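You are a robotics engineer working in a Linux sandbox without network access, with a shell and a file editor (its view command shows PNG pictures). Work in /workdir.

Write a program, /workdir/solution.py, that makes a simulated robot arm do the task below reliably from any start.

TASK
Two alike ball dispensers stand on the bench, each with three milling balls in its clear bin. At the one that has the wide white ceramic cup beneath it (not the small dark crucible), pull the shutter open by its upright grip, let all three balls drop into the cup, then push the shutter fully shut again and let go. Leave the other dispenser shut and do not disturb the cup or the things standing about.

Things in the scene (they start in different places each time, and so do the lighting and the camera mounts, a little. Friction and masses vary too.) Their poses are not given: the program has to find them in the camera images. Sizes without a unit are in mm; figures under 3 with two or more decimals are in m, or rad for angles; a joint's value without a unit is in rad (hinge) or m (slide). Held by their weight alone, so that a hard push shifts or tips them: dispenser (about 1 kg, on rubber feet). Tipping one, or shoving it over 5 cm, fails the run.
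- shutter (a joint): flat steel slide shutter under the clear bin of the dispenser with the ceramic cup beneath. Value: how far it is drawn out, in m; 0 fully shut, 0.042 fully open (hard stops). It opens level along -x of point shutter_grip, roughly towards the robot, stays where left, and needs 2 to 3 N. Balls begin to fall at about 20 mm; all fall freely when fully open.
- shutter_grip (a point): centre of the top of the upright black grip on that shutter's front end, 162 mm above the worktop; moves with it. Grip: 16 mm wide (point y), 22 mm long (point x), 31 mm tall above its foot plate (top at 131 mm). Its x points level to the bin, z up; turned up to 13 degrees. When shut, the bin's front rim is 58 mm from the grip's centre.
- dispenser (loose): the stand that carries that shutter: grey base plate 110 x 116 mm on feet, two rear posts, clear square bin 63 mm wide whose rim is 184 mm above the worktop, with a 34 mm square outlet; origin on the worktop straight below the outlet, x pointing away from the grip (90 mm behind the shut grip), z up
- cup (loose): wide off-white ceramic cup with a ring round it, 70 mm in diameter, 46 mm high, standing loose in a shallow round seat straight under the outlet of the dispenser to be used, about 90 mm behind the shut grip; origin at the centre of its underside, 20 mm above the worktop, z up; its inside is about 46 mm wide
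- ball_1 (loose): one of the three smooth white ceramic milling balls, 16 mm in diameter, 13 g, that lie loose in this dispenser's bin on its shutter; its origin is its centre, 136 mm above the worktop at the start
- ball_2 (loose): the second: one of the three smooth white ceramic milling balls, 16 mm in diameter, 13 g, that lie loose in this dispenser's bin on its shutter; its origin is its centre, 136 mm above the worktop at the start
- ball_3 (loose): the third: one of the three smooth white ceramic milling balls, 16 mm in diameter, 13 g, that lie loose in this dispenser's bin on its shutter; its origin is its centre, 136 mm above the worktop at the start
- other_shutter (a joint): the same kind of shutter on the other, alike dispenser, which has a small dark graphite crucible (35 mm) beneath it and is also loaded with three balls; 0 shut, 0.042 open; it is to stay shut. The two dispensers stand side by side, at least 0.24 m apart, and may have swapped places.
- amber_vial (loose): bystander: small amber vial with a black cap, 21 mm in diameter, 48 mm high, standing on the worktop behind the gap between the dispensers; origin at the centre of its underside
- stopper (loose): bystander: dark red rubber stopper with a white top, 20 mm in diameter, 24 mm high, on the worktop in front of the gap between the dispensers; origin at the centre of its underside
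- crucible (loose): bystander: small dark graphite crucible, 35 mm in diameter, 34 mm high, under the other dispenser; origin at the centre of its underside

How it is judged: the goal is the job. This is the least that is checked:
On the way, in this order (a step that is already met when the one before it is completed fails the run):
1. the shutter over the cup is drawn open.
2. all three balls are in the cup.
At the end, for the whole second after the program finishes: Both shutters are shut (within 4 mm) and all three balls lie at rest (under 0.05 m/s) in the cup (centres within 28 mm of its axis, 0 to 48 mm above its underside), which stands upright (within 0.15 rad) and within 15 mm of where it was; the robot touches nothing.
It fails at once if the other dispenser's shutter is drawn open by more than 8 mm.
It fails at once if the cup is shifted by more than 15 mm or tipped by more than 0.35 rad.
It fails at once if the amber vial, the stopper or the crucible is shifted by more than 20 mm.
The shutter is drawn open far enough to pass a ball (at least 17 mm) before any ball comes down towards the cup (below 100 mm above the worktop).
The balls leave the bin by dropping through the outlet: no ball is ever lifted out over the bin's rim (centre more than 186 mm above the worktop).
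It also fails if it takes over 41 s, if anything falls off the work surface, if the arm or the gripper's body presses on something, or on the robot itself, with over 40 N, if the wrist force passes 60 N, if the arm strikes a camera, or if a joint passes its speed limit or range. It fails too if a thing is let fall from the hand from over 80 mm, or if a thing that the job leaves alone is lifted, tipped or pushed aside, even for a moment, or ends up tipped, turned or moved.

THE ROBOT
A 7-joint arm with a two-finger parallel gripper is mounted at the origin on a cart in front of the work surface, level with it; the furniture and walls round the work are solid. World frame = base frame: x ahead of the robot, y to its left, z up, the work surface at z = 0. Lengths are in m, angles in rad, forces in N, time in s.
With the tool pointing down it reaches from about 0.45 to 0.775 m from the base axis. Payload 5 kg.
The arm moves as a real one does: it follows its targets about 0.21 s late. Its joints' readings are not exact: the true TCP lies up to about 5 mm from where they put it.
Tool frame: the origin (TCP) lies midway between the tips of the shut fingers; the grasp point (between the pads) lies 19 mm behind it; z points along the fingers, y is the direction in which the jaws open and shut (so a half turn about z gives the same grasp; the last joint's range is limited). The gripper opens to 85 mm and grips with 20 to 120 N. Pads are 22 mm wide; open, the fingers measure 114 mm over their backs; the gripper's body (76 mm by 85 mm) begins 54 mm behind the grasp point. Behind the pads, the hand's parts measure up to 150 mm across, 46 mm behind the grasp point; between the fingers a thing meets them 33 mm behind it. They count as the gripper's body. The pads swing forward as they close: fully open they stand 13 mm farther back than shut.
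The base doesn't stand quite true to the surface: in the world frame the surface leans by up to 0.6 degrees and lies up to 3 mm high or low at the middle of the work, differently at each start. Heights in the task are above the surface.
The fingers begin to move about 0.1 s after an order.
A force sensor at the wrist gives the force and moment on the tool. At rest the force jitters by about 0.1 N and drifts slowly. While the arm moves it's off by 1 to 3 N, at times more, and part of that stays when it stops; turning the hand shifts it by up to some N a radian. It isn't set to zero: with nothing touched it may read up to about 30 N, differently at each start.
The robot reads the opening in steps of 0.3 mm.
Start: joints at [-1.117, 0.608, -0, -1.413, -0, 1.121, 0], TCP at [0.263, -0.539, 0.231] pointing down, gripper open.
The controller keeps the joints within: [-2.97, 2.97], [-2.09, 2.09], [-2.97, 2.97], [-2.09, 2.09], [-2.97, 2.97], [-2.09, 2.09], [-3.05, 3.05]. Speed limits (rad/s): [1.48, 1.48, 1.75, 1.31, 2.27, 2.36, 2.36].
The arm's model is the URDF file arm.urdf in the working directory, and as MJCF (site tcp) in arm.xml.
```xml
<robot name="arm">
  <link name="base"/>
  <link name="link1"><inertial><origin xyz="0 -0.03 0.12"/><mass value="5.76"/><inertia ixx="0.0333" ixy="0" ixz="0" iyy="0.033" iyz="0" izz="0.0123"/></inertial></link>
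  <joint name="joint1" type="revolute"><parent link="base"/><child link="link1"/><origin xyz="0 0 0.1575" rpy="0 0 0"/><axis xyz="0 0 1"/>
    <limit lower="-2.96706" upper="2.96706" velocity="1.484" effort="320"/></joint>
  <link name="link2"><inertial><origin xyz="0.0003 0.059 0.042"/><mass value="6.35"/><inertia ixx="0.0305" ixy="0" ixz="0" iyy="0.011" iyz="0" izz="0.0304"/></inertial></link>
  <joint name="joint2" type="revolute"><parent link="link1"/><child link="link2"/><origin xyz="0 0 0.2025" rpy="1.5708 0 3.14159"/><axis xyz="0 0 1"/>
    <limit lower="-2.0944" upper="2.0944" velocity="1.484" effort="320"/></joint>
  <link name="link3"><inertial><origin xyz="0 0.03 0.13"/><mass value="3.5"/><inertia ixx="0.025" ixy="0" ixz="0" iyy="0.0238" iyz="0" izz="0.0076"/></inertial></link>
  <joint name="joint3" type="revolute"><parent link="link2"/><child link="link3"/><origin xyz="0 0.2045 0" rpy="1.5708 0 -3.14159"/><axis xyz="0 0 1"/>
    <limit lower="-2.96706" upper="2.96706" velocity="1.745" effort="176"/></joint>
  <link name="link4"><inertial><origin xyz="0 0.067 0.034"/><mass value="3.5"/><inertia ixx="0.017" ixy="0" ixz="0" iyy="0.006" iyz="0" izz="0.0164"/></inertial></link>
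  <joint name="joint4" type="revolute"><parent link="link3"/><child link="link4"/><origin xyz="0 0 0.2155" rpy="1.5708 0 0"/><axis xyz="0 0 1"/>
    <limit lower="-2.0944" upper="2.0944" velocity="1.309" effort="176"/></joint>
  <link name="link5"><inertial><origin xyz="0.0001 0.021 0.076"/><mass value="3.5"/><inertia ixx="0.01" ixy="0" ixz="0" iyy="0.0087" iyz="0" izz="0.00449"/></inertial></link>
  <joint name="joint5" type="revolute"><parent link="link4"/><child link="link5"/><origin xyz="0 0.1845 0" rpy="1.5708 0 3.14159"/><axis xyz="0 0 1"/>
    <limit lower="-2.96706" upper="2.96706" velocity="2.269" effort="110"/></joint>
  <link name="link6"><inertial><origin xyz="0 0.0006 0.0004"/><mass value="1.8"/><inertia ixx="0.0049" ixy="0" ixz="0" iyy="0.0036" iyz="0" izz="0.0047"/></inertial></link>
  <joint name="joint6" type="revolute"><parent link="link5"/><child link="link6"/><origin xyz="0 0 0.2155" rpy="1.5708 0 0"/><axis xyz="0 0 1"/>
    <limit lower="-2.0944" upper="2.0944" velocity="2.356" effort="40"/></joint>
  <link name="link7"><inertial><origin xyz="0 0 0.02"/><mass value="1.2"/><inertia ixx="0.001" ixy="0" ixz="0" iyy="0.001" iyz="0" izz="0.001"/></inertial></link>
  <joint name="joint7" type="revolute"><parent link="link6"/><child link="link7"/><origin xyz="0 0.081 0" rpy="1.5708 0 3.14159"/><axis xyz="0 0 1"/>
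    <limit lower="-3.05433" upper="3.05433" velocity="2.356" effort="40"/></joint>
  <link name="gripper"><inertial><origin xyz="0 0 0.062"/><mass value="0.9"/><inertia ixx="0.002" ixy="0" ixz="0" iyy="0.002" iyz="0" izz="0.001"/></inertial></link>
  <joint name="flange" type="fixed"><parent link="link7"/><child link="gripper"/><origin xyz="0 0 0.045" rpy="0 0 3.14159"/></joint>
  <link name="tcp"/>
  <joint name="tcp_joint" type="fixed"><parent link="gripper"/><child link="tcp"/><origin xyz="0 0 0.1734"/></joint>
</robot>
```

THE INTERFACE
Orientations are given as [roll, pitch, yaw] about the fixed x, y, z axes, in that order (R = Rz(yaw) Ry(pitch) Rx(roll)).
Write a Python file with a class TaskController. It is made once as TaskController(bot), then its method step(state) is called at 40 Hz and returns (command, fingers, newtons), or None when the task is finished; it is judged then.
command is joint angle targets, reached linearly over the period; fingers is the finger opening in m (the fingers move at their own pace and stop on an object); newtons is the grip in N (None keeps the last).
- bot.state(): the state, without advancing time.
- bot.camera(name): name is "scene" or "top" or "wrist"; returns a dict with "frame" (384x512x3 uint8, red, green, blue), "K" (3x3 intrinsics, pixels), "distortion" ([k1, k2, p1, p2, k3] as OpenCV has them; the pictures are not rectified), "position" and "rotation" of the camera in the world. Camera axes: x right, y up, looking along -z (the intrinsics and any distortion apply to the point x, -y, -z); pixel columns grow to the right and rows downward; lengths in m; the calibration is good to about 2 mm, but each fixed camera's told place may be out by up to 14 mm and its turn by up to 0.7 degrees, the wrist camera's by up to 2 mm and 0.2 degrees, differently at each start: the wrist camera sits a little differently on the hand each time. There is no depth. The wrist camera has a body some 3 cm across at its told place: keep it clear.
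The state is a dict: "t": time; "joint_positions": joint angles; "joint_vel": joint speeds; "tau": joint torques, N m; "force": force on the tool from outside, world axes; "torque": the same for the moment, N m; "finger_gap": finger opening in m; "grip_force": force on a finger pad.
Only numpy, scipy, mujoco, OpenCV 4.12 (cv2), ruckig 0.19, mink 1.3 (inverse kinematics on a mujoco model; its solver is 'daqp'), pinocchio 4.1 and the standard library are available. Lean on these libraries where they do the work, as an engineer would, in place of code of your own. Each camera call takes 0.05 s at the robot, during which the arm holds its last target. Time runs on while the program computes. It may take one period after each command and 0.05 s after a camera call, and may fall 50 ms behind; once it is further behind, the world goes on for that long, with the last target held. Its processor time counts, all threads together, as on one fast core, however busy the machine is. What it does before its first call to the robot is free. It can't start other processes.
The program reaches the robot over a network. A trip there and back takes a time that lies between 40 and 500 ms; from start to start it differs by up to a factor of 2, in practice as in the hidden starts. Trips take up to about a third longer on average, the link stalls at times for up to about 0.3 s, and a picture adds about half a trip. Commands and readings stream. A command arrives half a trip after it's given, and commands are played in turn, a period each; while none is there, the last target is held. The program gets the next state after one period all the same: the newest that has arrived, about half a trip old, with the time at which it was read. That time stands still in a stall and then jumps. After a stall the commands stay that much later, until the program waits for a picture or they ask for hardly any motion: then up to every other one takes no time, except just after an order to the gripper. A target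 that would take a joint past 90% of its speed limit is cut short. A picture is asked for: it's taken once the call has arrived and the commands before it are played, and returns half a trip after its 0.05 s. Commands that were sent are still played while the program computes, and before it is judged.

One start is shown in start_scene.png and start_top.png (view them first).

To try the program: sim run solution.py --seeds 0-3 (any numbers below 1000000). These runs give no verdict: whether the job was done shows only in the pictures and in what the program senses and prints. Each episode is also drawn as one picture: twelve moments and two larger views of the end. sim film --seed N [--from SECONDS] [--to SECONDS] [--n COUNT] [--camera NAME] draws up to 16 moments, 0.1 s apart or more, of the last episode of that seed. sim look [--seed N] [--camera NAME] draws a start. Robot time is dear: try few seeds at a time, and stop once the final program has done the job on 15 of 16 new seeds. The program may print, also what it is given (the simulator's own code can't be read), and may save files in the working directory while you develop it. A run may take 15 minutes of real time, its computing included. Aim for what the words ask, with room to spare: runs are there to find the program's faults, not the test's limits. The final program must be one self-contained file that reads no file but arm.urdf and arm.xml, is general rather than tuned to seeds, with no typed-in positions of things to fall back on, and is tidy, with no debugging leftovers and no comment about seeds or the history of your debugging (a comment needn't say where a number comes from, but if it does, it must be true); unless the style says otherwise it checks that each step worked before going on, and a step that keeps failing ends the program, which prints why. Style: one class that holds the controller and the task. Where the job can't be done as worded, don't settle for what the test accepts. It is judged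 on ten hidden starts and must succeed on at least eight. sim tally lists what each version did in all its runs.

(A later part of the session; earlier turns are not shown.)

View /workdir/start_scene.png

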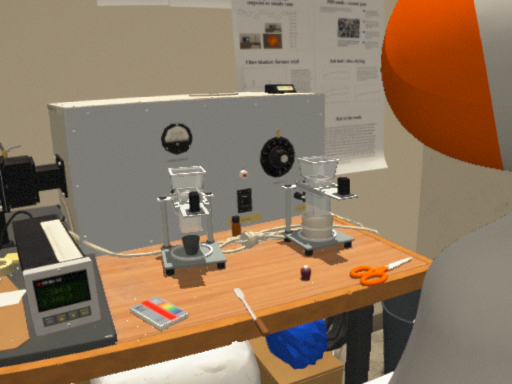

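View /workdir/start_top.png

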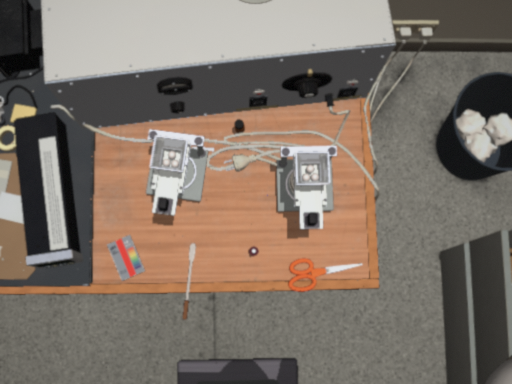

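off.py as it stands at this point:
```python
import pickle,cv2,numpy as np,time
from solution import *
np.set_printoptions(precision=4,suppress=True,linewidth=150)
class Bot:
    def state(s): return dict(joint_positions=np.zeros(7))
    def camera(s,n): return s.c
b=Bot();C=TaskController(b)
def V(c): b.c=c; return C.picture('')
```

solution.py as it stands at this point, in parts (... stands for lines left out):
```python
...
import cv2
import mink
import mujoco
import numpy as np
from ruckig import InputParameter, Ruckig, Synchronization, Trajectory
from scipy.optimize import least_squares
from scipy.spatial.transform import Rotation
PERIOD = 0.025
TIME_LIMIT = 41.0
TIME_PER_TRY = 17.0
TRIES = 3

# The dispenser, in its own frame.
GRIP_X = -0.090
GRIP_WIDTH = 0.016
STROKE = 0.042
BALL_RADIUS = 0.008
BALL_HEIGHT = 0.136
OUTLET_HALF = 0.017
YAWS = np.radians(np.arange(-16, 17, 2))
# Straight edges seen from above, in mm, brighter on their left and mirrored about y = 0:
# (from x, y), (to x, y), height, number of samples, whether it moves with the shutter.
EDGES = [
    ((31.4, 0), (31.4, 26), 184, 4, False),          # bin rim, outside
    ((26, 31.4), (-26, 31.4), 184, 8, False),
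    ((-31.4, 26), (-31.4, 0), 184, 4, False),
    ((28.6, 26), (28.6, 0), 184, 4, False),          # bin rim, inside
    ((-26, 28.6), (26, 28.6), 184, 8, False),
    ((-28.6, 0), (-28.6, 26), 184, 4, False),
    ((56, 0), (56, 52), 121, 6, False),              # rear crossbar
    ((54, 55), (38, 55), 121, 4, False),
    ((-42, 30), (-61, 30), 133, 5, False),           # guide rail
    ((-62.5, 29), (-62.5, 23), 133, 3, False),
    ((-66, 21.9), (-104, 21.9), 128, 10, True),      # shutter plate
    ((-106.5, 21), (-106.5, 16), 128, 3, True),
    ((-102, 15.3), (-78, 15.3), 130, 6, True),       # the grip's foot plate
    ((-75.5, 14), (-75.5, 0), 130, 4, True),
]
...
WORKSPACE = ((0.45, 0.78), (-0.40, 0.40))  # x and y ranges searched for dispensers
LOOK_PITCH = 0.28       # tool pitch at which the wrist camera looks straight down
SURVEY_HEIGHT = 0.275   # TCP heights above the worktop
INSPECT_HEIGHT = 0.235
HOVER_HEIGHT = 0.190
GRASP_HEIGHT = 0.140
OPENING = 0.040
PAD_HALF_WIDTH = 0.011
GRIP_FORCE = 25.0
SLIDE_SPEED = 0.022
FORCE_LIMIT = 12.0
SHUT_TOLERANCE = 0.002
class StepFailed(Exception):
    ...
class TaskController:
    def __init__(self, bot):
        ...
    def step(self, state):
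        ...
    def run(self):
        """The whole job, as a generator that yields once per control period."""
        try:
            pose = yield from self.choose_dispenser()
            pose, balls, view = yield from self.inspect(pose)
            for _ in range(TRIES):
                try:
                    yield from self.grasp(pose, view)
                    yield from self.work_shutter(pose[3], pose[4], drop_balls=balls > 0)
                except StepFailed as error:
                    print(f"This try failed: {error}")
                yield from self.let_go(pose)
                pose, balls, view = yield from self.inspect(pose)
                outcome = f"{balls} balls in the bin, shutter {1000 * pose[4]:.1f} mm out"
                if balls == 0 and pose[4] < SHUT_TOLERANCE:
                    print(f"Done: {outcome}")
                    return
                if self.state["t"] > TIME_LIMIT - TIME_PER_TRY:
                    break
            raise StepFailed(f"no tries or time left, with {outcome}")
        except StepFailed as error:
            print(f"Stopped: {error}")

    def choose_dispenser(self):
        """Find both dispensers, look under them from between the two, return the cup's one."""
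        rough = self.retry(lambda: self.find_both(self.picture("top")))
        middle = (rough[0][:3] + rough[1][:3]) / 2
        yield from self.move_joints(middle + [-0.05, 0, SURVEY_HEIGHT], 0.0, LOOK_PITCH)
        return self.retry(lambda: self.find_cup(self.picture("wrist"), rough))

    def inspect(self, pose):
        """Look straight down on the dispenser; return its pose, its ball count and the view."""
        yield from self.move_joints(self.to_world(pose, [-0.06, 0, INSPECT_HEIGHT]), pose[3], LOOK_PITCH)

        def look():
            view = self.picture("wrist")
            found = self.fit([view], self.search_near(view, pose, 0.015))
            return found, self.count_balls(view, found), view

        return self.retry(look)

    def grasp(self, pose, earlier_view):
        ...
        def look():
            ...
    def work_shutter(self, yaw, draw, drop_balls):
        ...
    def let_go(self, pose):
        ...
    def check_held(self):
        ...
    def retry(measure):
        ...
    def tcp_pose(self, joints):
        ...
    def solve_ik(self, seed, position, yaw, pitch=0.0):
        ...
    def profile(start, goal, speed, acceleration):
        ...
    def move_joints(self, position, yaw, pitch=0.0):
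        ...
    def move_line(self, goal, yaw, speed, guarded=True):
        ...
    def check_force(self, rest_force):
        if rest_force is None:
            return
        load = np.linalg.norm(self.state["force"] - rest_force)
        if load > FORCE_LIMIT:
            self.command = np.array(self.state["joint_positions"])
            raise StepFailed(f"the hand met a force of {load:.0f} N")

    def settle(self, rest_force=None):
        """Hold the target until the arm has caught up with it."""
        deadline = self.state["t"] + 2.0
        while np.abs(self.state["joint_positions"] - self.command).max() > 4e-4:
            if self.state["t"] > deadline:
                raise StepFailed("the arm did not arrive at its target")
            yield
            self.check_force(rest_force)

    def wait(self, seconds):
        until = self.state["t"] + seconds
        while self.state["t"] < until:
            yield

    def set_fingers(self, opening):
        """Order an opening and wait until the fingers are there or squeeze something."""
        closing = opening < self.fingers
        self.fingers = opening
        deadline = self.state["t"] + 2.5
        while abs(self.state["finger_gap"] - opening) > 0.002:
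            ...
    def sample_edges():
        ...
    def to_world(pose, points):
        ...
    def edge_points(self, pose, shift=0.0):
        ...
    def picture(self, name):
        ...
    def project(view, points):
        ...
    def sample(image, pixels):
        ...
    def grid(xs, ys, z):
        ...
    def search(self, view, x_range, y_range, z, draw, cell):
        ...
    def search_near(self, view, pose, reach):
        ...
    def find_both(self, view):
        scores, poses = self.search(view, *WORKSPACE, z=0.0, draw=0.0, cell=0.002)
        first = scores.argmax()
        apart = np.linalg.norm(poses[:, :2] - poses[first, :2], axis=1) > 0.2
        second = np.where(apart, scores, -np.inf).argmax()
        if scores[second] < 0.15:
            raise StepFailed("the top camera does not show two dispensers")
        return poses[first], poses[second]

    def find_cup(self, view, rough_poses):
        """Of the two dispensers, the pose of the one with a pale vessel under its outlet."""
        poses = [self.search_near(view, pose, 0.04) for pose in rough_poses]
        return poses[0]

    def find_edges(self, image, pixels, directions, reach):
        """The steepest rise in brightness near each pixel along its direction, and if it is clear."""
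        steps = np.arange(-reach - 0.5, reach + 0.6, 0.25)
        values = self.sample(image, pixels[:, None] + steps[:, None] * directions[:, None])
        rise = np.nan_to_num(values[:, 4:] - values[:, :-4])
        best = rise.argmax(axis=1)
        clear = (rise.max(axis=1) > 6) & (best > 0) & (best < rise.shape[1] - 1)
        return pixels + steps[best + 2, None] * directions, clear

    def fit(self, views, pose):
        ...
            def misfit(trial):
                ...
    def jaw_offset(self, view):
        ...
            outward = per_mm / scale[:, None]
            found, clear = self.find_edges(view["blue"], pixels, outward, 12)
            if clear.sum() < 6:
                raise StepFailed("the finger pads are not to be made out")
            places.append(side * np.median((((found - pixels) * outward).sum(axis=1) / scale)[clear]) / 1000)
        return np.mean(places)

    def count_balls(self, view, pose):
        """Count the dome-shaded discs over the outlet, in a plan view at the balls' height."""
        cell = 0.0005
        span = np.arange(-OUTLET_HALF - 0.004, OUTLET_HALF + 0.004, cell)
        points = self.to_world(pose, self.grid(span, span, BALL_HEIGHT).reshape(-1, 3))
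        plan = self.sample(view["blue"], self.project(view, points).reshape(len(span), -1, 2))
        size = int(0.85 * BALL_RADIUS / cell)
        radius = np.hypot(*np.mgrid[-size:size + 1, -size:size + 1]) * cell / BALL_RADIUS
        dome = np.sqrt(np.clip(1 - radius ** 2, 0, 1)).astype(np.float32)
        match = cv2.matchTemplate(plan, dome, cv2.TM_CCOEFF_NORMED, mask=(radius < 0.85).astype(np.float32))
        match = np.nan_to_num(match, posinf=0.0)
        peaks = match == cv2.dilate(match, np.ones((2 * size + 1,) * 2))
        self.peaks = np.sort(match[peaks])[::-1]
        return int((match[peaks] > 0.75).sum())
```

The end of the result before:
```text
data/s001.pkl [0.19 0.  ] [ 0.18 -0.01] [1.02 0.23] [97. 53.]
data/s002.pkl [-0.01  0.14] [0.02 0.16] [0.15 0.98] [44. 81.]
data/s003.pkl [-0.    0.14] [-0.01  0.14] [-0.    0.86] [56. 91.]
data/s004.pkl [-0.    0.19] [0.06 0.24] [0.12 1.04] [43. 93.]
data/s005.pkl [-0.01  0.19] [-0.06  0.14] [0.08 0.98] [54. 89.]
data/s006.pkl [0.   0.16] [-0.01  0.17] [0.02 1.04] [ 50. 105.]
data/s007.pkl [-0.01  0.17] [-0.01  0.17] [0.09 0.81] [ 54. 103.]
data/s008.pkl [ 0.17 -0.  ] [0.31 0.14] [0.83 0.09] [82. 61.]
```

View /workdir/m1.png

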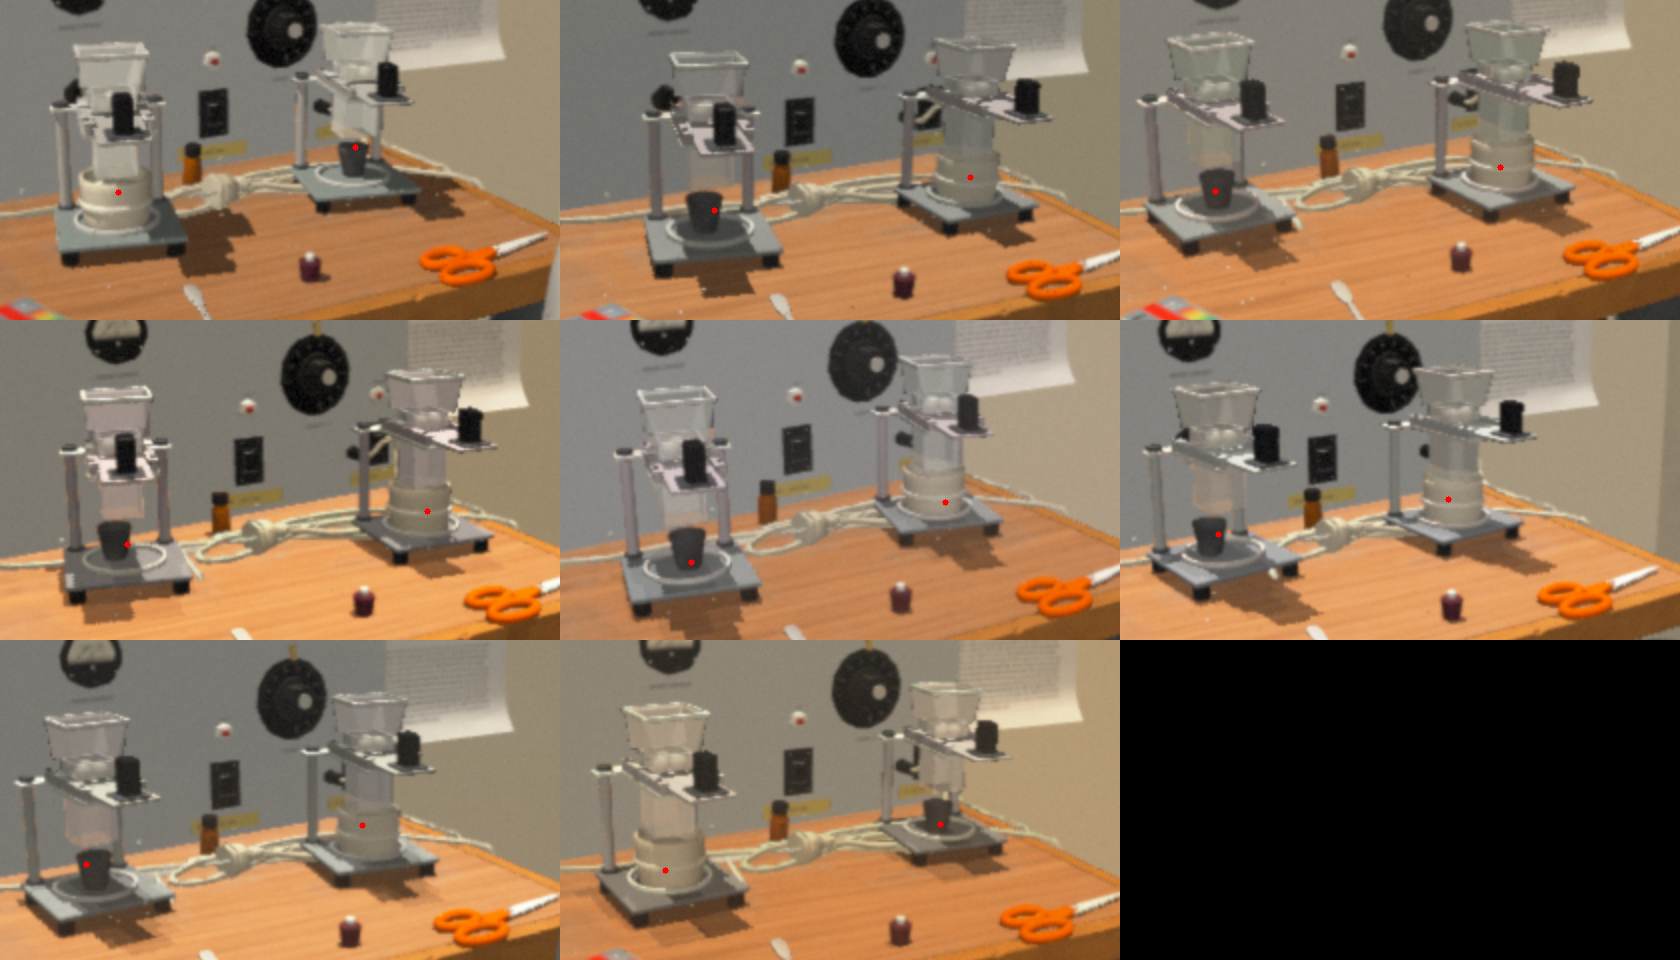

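```bash
cd /workdir; python3 - <<'E'
s=open('solution.py').read()
a=s.index('    def find_cup(');b=s.index('    def find_edges(')
s=s[:a]+'''    def find_cup(self, wrist, scene, rough_poses):
        """Of the two dispensers, the pose of the one over the cup, judged from both views."""
        first, second = (self.search_near(wrist, pose, 0.04) for pose in rough_poses)
        warmth = self.seat_warmth(wrist, first) - self.seat_warmth(wrist, second)
        contrast = self.vessel_contrast(scene, first, second) - self.vessel_contrast(scene, second, first)
        evidence = warmth / CUP_WARMTH + contrast / CUP_CONTRAST
        if not abs(evidence) > 0.7:
            raise StepFailed("cannot tell the cup from the crucible")
        return first if evidence > 0 else second

    def seat_warmth(self, view, pose):
        """How much redder the near side of the seat is than the base plate round it (log ratio)."""
        towards = view["position"] - pose[:3]
        angles = np.arctan2(towards[1], towards[0]) + np.linspace(-0.9, 0.9, 15)
        arc = np.c_[np.cos(angles), np.sin(angles), np.zeros_like(angles)]

        def redness(inner, outer):
            points = pose[:3] + [0, 0, SEAT_HEIGHT] + np.linspace(inner, outer, 5)[:, None, None] * arc
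            colours = self.sample(view["frame"].astype(np.float32) + 1, self.project(view, points))
            return np.nanmedian(np.log(colours[..., 0] / colours[..., 2]))

        return redness(0.020, 0.030) - redness(0.044, 0.052)

    def vessel_contrast(self, view, cup_pose, crucible_pose):
        """How much brighter a cup-sized patch under one outlet is than a crucible-sized one
        under the other (log ratio), at the best picture shift the camera's error allows."""
        grey = cv2.cvtColor(view["frame"], cv2.COLOR_RGB2GRAY).astype(np.float32) + 1
        shifts = np.stack(np.mgrid[-14:15, -14:15], axis=-1).reshape(-1, 1, 2)

        def brightness(pose, half_width, height):
            across = np.linspace(-half_width, half_width, 9)[:, None, None] * view["axes"][:, 0]
            up = np.outer(SEAT_HEIGHT + np.linspace(0.003, height, 7), [0, 0, 1])
            pixels = self.project(view, (pose[:3] + across + up).reshape(-1, 3))
            return np.log(self.sample(grey, pixels + shifts)).mean(axis=1)

        return np.nanmax(brightness(cup_pose, 0.028, 0.035) - brightness(crucible_pose, 0.011, 0.030))

'''+s[b:]
s=s.replace('''        rough = self.retry(lambda: self.find_both(self.picture("top")))
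''','''        rough = self.retry(lambda: self.find_both(self.picture("top")))
        scene = self.picture("scene")
''').replace('self.find_cup(self.picture("wrist"), rough)','self.find_cup(self.picture("wrist"), scene, rough)')
s=s.replace('''OUTLET_HALF = 0.017
''','''OUTLET_HALF = 0.017
SEAT_HEIGHT = 0.020
CUP_WARMTH = 0.17    # usual lead of the cup over the crucible in seat_warmth
CUP_CONTRAST = 0.8   # and in vessel_contrast
''')
s=s.replace('''            pose, balls, view = yield from self.inspect(pose)
            for _ in range(TRIES):''','''            pose, _, view = yield from self.inspect(pose)
            balls = 3
            for _ in range(TRIES):''')
s=s.replace("        self.peaks = np.sort(match[peaks])[::-1]\n","")
s=s.replace("scores[second] < 0.15","scores[second] < 0.25")
open('solution.py','w').write(s)
E
cat > dbg_tail.py <<'E'

import pickle, os
np.set_printoptions(precision=4,suppress=True,linewidth=150)
Base=TaskController
class TaskController(Base):
    views=[];trace=[]
    def picture(s,n):
        v=Base.picture(s,n);v['state']=s.state;v['name']=n;s.views.append(v);return v
    def fit(s,views,p):
        r=Base.fit(s,views,p);views[-1]['pose']=r.copy();print(f"t={s.state['t']:.1f} fit",r);return r
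    def jaw_offset(s,v):
        r=Base.jaw_offset(s,v);print('jaw',round(r*1e3,2));return r
    def count_balls(s,v,p):
        r=Base.count_balls(s,v,p);print('balls',r);return r
    def check_held(s):
        print(f"t={s.state['t']:.1f} held",s.state['finger_gap'],s.state['grip_force']);Base.check_held(s)
    def step(s,st):
        r=Base.step(s,st);s.trace.append((st,s.command.copy(),s.fingers))
        if r is None: pickle.dump((s.views,s.trace),open(f'data/r{len(os.listdir("data")):03d}.pkl','wb'))
        return r
E
cat > plot.py <<'E'
from off import *
import sys
rows=[]
for f in sys.argv[1:]:
    views,tr=pickle.load(open(f,'rb'))
    pose=[v['pose'] for v in views if 'pose' in v][1]
    R=Rotation.from_euler('z',pose[3]).as_matrix()
    t=np.array([s['t'] for s,_,_ in tr]);P=np.array([(C.tcp_pose(s['joint_positions'])[0]-pose[:3])@R for s,_,_ in tr])
    F=np.array([s['force']@R for s,_,_ in tr]);g=np.array([s['finger_gap'] for s,_,_ in tr])
    k=next(i for i,x in enumerate(tr) if x[2]==0);F-=F[k-2:k+2].mean(0)
    im=np.full((300,700,3),255,np.uint8);X=(t-t[k]+2)*60
    for y in range(-10,11,2): cv2.line(im,(0,150-14*y),(700,150-14*y),(220,220,220) if y else (0,0,0))
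    for y,c in ((F[:,0],(0,0,255)),(F[:,1],(0,160,0)),(F[:,2],(255,0,0)),((P[:,0]+.09)*200,(0,160,200)),(g*200,(150,150,150))):
        cv2.polylines(im,[np.c_[X,150-14*y].astype(np.int32)],False,c,1,cv2.LINE_AA)
    cv2.putText(im,f,(5,15),0,.5,(0,0,0))
    w=[v for v in views if 'pose' in v]
    rows.append(np.hstack([im]+[v['frame'][:300,100:400,::-1] for v in (w[0],w[1],w[-1])]))
cv2.imwrite('m1.png',np.vstack(rows))
E
cat solution.py dbg_tail.py > dbg.py; sim run dbg.py --seeds 1-2; python3 plot.py data/r*
```

View /workdir/m1.png

```text
seed 1: ran (25.87 s, 0.31 s of it while the program computed)
  peaks (forces smoothed over 0.04 s; joint_speed as a share of its limit): {'wrist_N': 3.23, 'joint_speed': 0.6}
  printed:
    t=5.1 fit [ 0.5759 -0.1757  0.0024  0.1921 -0.0003]
    balls 3
    t=6.6 fit [ 0.5759 -0.1758  0.0024  0.1919 -0.0005]
    jaw -1.01
    t=9.1 held 0.01548 28.21594476699829
    This try failed: the arm did not arrive at its target
    t=16.8 fit [ 0.5759 -0.1754  0.0029  0.1897  0.0037]
    balls 0
    t=18.3 fit [ 0.5759 -0.1756  0.0027  0.1895  0.0038]
    jaw -0.99
    t=20.9 held 0.0 0.0
    This try failed: the grip is not between the pads (gap 0.0 mm)
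    t=24.4 fit [ 0.576  -0.1754  0.002   0.1914  0.0026]
    balls 0
    Stopped: no tries or time left, with 0 balls in the bin, shutter 2.6 mm out
seed 2: ran (20.22 s, 0.24 s of it while the program computed)
  peaks (forces smoothed over 0.04 s; joint_speed as a share of its limit): {'wrist_N': 6.7, 'joint_speed': 0.6}
  printed:
    t=4.9 fit [ 0.5693  0.1049  0.0019 -0.1938 -0.0004]
    balls 2
    t=6.5 fit [ 0.5693  0.1048  0.0022 -0.192  -0.0003]
    jaw 0.46
    t=8.8 held 0.01548 27.555894255638123
    t=11.6 held 0.01548 26.632621586322784
    t=15.3 held 0.01548 27.67047107219696
    t=18.8 fit [ 0.5691  0.1051  0.0014 -0.1981 -0.0001]
    balls 0
    Done: 0 balls in the bin, shutter -0.1 mm out
seed 1 drawn, picture: /workdir/pics/film_12_1.png
seed 2 drawn, picture: /workdir/pics/film_12_2.png
2 run
```

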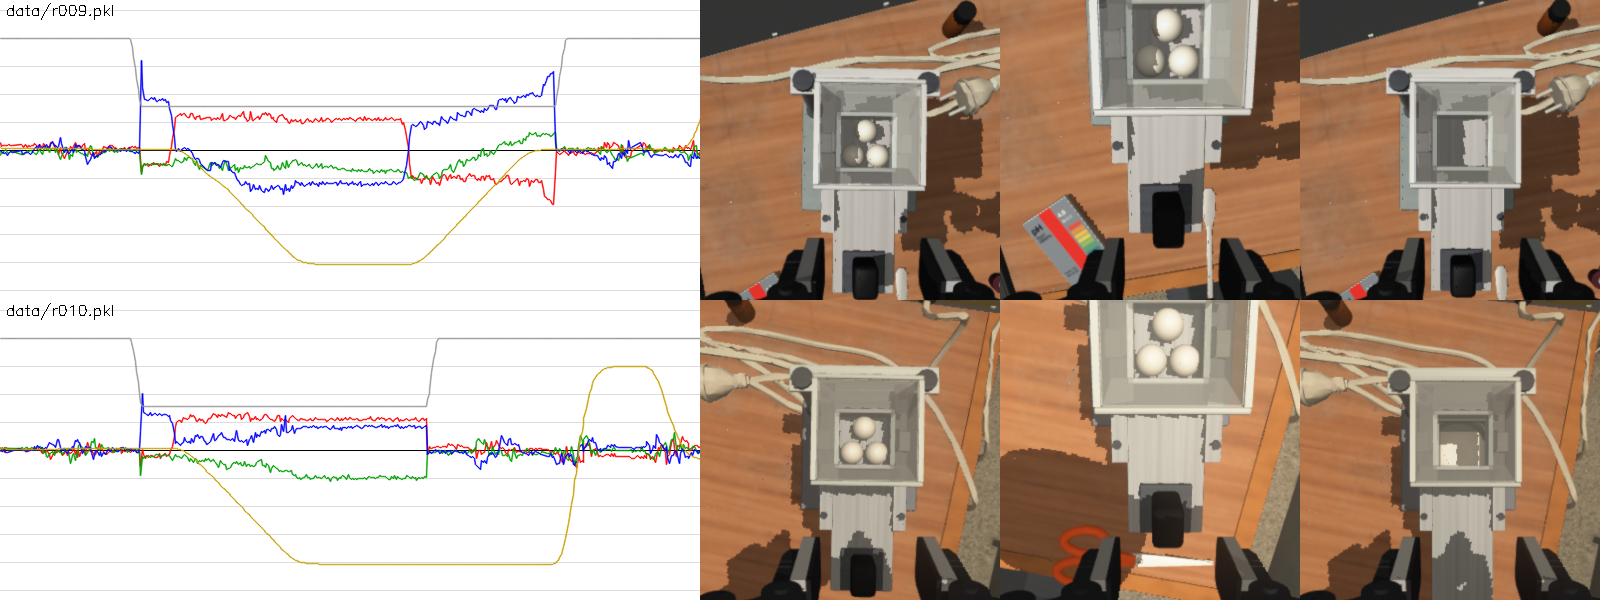

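```bash
cd /workdir; python3 - <<'E'
s=open('solution.py').read()
a=s.index('    def settle(');b=s.index('    def wait(')
s=s[:a]+'''    def settle(self, rest_force=None):
        """Hold the target until the arm stands still at it, allowing for its give under load."""
        deadline = self.state["t"] + 2.5
        while True:
            before = self.state["joint_positions"]
            for _ in self.wait(0.09):
                yield
                self.check_force(rest_force)
            joints = self.state["joint_positions"]
            if np.abs(joints - before).max() < 5e-4 and np.abs(joints - self.command).max() < 3e-3:
                return
            if self.state["t"] > deadline:
                raise StepFailed("the arm did not arrive at its target")

'''+s[b:]
a=s.index('    def count_balls(')
s=s[:a]+'''    def count_balls(self, view, pose):
        """Count the discs over the outlet that brighten towards their middle, lit or shaded."""
        cell = 0.0005
        span = np.arange(-OUTLET_HALF - 0.004, OUTLET_HALF + 0.004, cell)
        points = self.to_world(pose, self.grid(span, span, BALL_HEIGHT).reshape(-1, 3))
        plan = self.sample(view["blue"], self.project(view, points).reshape(len(span), -1, 2))
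        slope = np.nan_to_num(np.gradient(plan))
        slope /= np.hypot(*slope) + 0.3
        size = int(BALL_RADIUS / cell)
        offsets = np.mgrid[-size:size + 1, -size:size + 1]
        radius = np.hypot(*offsets) / size
        ring = (radius > 0.35) & (radius < 0.9)
        inward = (-offsets * ring / np.maximum(radius * size, 1) / ring.sum()).astype(np.float32)
        match = sum(cv2.matchTemplate(*pair, cv2.TM_CCORR) for pair in zip(slope, inward))
        peaks = match == cv2.dilate(match, np.ones(ring.shape))
        self.peaks = np.sort(match[peaks])[::-1]
        return int((match[peaks] > 0.4).sum())
'''
s=s.replace('''    def find_edges(''','''    def find_draw(self, view, pose):
        """Roughly how far the shutter is out: where along its travel the black grip is seen."""
        draws = np.arange(-0.003, STROKE + 0.004, 0.001)
        block = np.stack(np.meshgrid(GRIP_X + np.linspace(-0.01, 0.01, 6), [-0.004, 0, 0.004],
                                     np.linspace(*GRIP_HEIGHTS, 5)), axis=-1).reshape(-1, 3)
        points = np.array([self.to_world(pose, block - [draw, 0, 0]) for draw in draws])
        shade = self.sample(view["frame"].max(axis=2).astype(np.float32), self.project(view, points)).mean(axis=1)
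        self.shade = np.nanmin(shade), np.nanmax(shade)
        if not np.nanmin(shade) < 0.7 * np.nanmax(shade):
            raise StepFailed("the grip is not to be seen")
        return draws[np.nanargmin(shade)]

    def find_edges(''')
s=s.replace('''            found = self.fit([view], self.search_near(view, pose, 0.015))
''','''            found = self.search_near(view, pose, 0.015)
            found[4] = self.find_draw(view, found)
            found = self.fit([view], found)
''').replace("[-0.06, 0, INSPECT_HEIGHT]","[-0.08, 0, INSPECT_HEIGHT]").replace("GRIP_WIDTH = 0.016\n","GRIP_WIDTH = 0.016\nGRIP_HEIGHTS = (0.131, 0.162)\n")
open('solution.py','w').write(s)
E
cat > t3.py <<'E'
from off import *
import glob,sys
for f in sorted(glob.glob('data/r*')):
    views,tr=pickle.load(open(f,'rb'));print(f)
    for v in views:
        if 'pose' not in v or v['position'][2]<.37: continue
        p=C.search_near(v,v['pose'],.015)
        try: p[4]=C.find_draw(v,p)
        except StepFailed as e: print(e)
        q=C.fit([v],p);print(p[4].round(3),np.round(C.shade),q,C.count_balls(v,q),C.peaks[:4])
E
python3 t3.py
```

```text
data/r009.pkl
-0.001 [ 25. 166.] [ 0.5693  0.1049  0.002  -0.1934 -0.0005] 3 [0.9528 0.9355 0.7494]
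0.0 [ 26. 167.] [ 0.5691  0.1051  0.0014 -0.1981 -0.0001] 2 [0.5306 0.5165 0.1413 0.0676]
data/r010.pkl
-0.001 [ 18. 192.] [ 0.5759 -0.1757  0.0024  0.1926 -0.0003] 3 [0.947  0.9436 0.9408]
0.039 [16. 96.] [ 0.5759 -0.1754  0.003   0.1903  0.0404] 1 [0.6703 0.2681]
0.039 [20. 98.] [ 0.576  -0.1754  0.0021  0.1904  0.0407] 1 [0.6719 0.2892]
```

```bash
cd /workdir; python3 - <<'E'
s=open('solution.py').read()
a=s.index('        ring = (radius > 0.35)');b=s.index('        self.peaks')
s=s[:a]+'''        inward = -offsets / np.maximum(radius * size, 1)
        votes = []
        for inner in (0.2, 0.45, 0.7):  # a patch of light has slopes in one ring only, a ball in all
            ring = (radius > inner) & (radius < inner + 0.2)
            weights = (inward * ring / ring.sum()).astype(np.float32)
            votes.append(sum(cv2.matchTemplate(*pair, cv2.TM_CCORR) for pair in zip(slope, weights)))
        match = np.min(votes, axis=0)
        peaks = match == cv2.dilate(match, np.ones(radius.shape))
'''+s[b:]
open('solution.py','w').write(s)
E
python3 t3.py; python3 - <<'E'
import pickle,cv2,numpy as np
ims=[]
for f in ('r009','r010'):
    views,tr=pickle.load(open(f'/workdir/data/{f}.pkl','rb'))
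    ims+=[cv2.resize(v['frame'][70:200,185:315,::-1],None,fx=3,fy=3,interpolation=cv2.INTER_CUBIC) for v in views if 'pose' in v and v['position'][2]>.37][-2:]
cv2.imwrite('/workdir/m1.png',np.hstack(ims))
E
```

View /workdir/m1.png

```text
data/r009.pkl
-0.001 [ 25. 166.] [ 0.5693  0.1049  0.002  -0.1934 -0.0005] 3 [0.9317 0.8555 0.434 ]
0.0 [ 26. 167.] [ 0.5691  0.1051  0.0014 -0.1981 -0.0001] 0 [0.3566 0.3494 0.0603]
data/r010.pkl
-0.001 [ 18. 192.] [ 0.5759 -0.1757  0.0024  0.1926 -0.0003] 3 [0.9065 0.9038 0.9005]
0.039 [16. 96.] [ 0.5759 -0.1754  0.003   0.1903  0.0404] 2 [0.4903 0.483 ]
0.039 [20. 98.] [ 0.576  -0.1754  0.0021  0.1904  0.0407] 1 [0.4978 0.1859]
```

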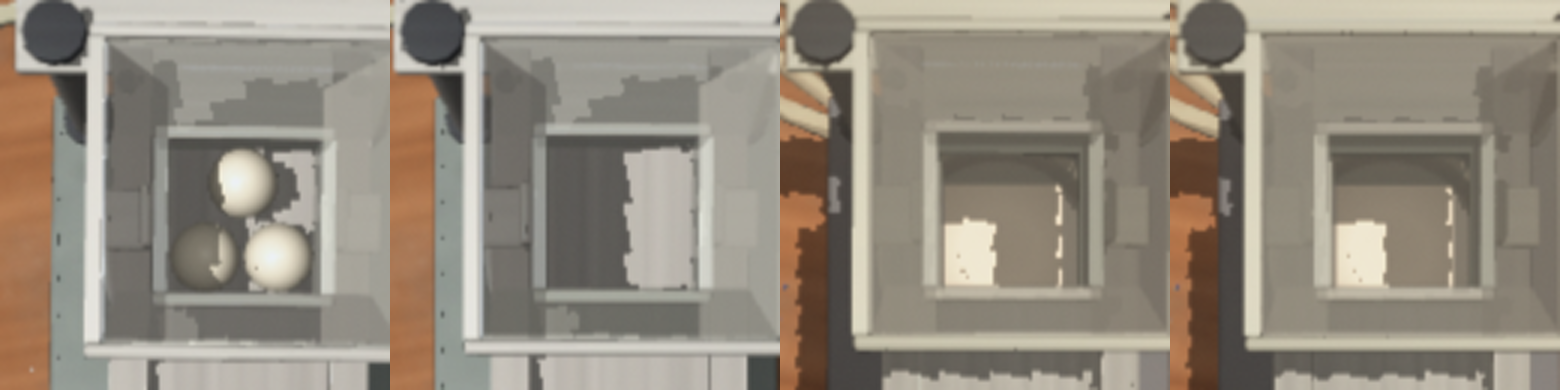

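```bash
cd /workdir; sim film --seed 2 --from 9.6 --to 11.6 --n 16 --camera scene; sim film --seed 2 --from 9.6 --to 11.6 --n 6 --camera wrist
```

View /workdir/pics/film_12_1.png

```text
picture: /workdir/pics/part_0_2.png
picture: /workdir/pics/part_1_2.png
```

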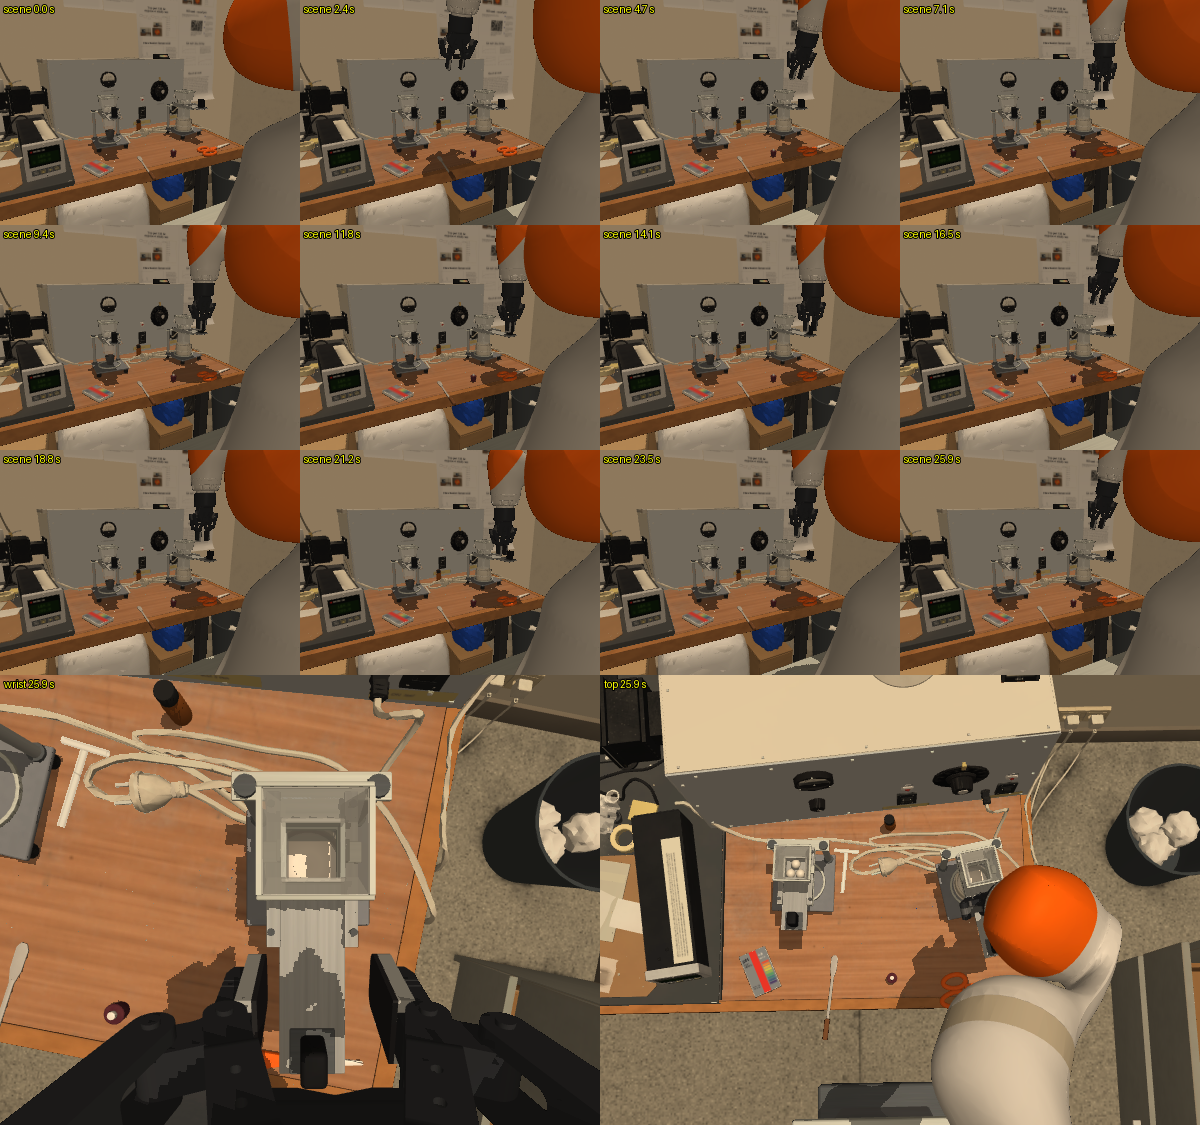

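View /workdir/pics/part_0_2.png

View /workdir/pics/part_1_2.png

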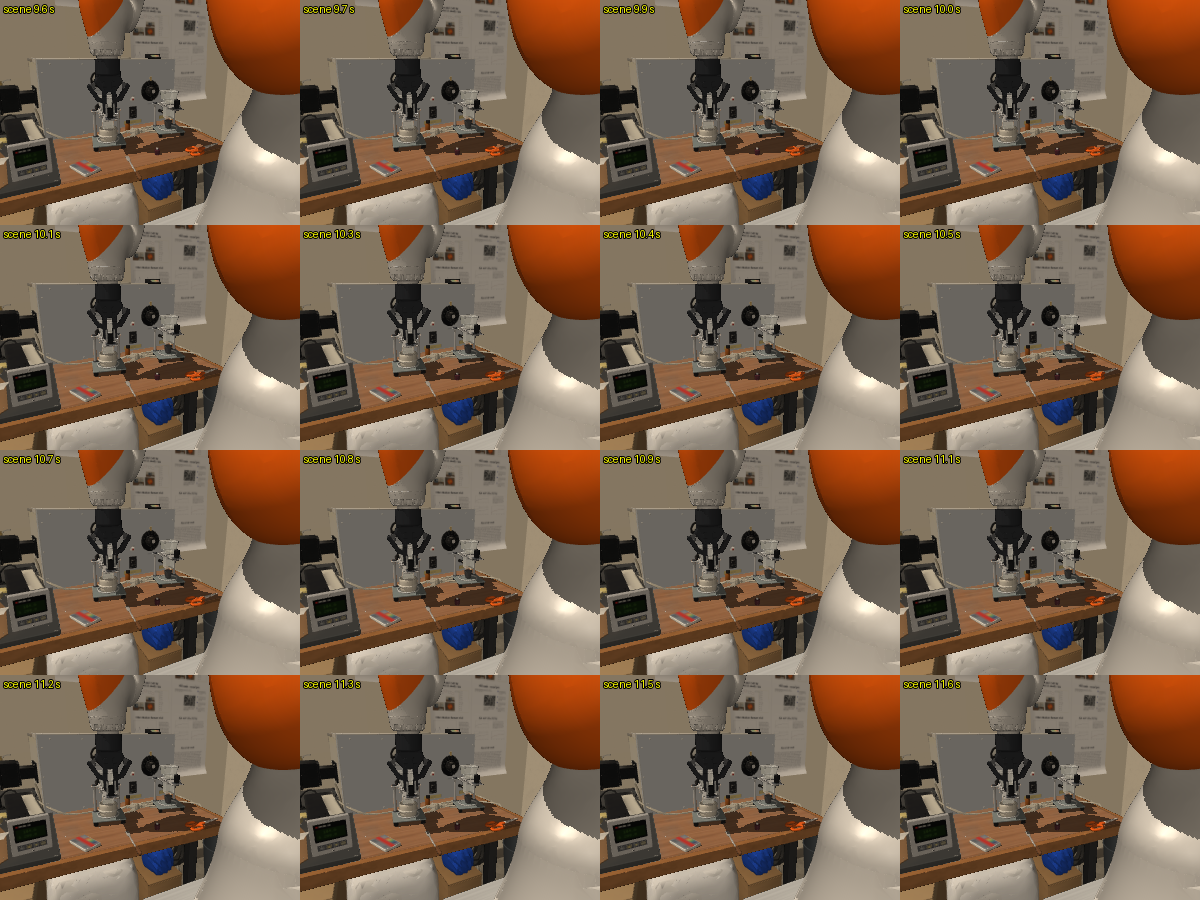

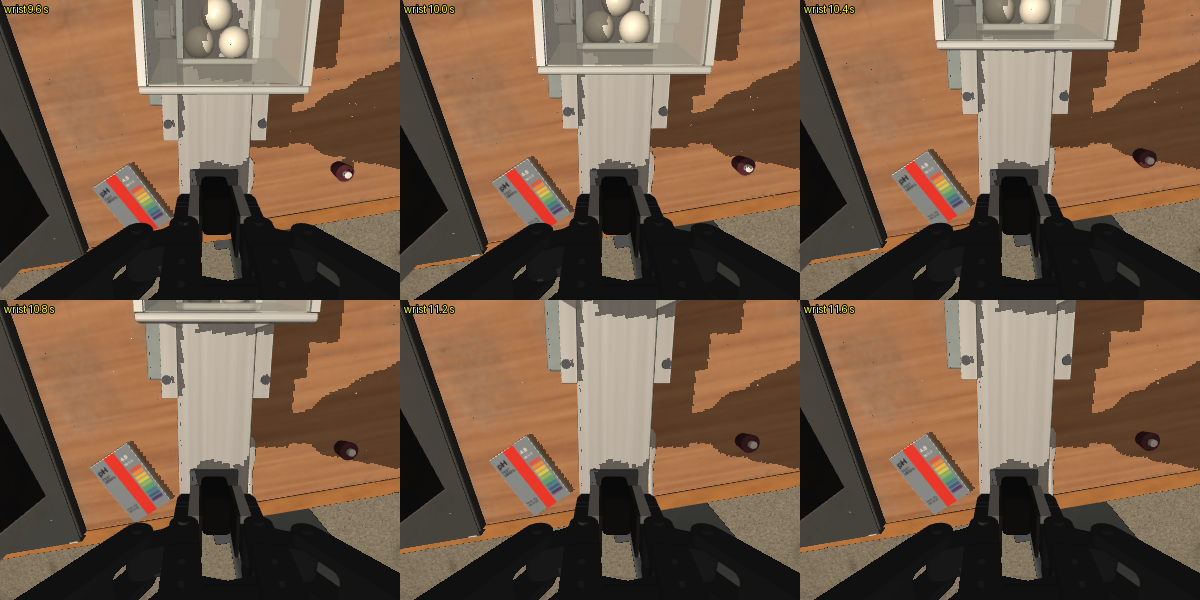

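```bash
cd /workdir; cat > exp_tail.py <<'E'

Base=TaskController
class TaskController(Base):
    def run(s):
        pose = yield from s.choose_dispenser()
        ims=[];sc=[]
        def shot():
            v=s.picture('wrist');u,w=s.project(v,s.to_world(pose,[0,0,.1])).astype(int)
            ims.append(cv2.resize(cv2.getRectSubPix(v['frame'][...,::-1].copy(),(130,130),(float(u),float(w))),None,fx=3,fy=3,interpolation=cv2.INTER_CUBIC))
        def side():
            v=s.picture('scene');u,w=s.project(v,s.to_world(pose,[0,0,.09])).astype(int)
            sc.append(cv2.resize(cv2.getRectSubPix(v['frame'][...,::-1].copy(),(130,130),(float(u),float(w))),None,fx=3,fy=3,interpolation=cv2.INTER_CUBIC))
        side()
        pose,_,view = yield from s.inspect(pose)
        yield from s.grasp(pose,view)
        axis = np.array([np.cos(pose[3]), np.sin(pose[3]), 0.0]);p=s.tcp_pose(s.command)[0]
        yield from s.move_line(p-.041*axis,pose[3],SLIDE_SPEED); side()
        yield from s.wait(1); side()
        yield from s.let_go(pose)
        for d in ([-.03,0,.235],[.0,0,.235],[-.06,.03,.235],[-.03,-.13*np.sign(pose[1]),.235]):
            yield from s.move_joints(s.to_world(pose,d),pose[3],LOOK_PITCH); shot()
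        side()
        cv2.imwrite('m1.png',np.vstack([np.hstack(ims),np.hstack(sc)]))
E
cat solution.py exp_tail.py > exp.py; sim run exp.py --seeds 9
```

View /workdir/m1.png

```text
seed 9: ran (22.42 s, 0.17 s of it while the program computed)
  peaks (forces smoothed over 0.04 s; joint_speed as a share of its limit): {'wrist_N': 3.33, 'joint_speed': 0.61}
seed 9 drawn, picture: /workdir/pics/film_13_9.png
1 run
```

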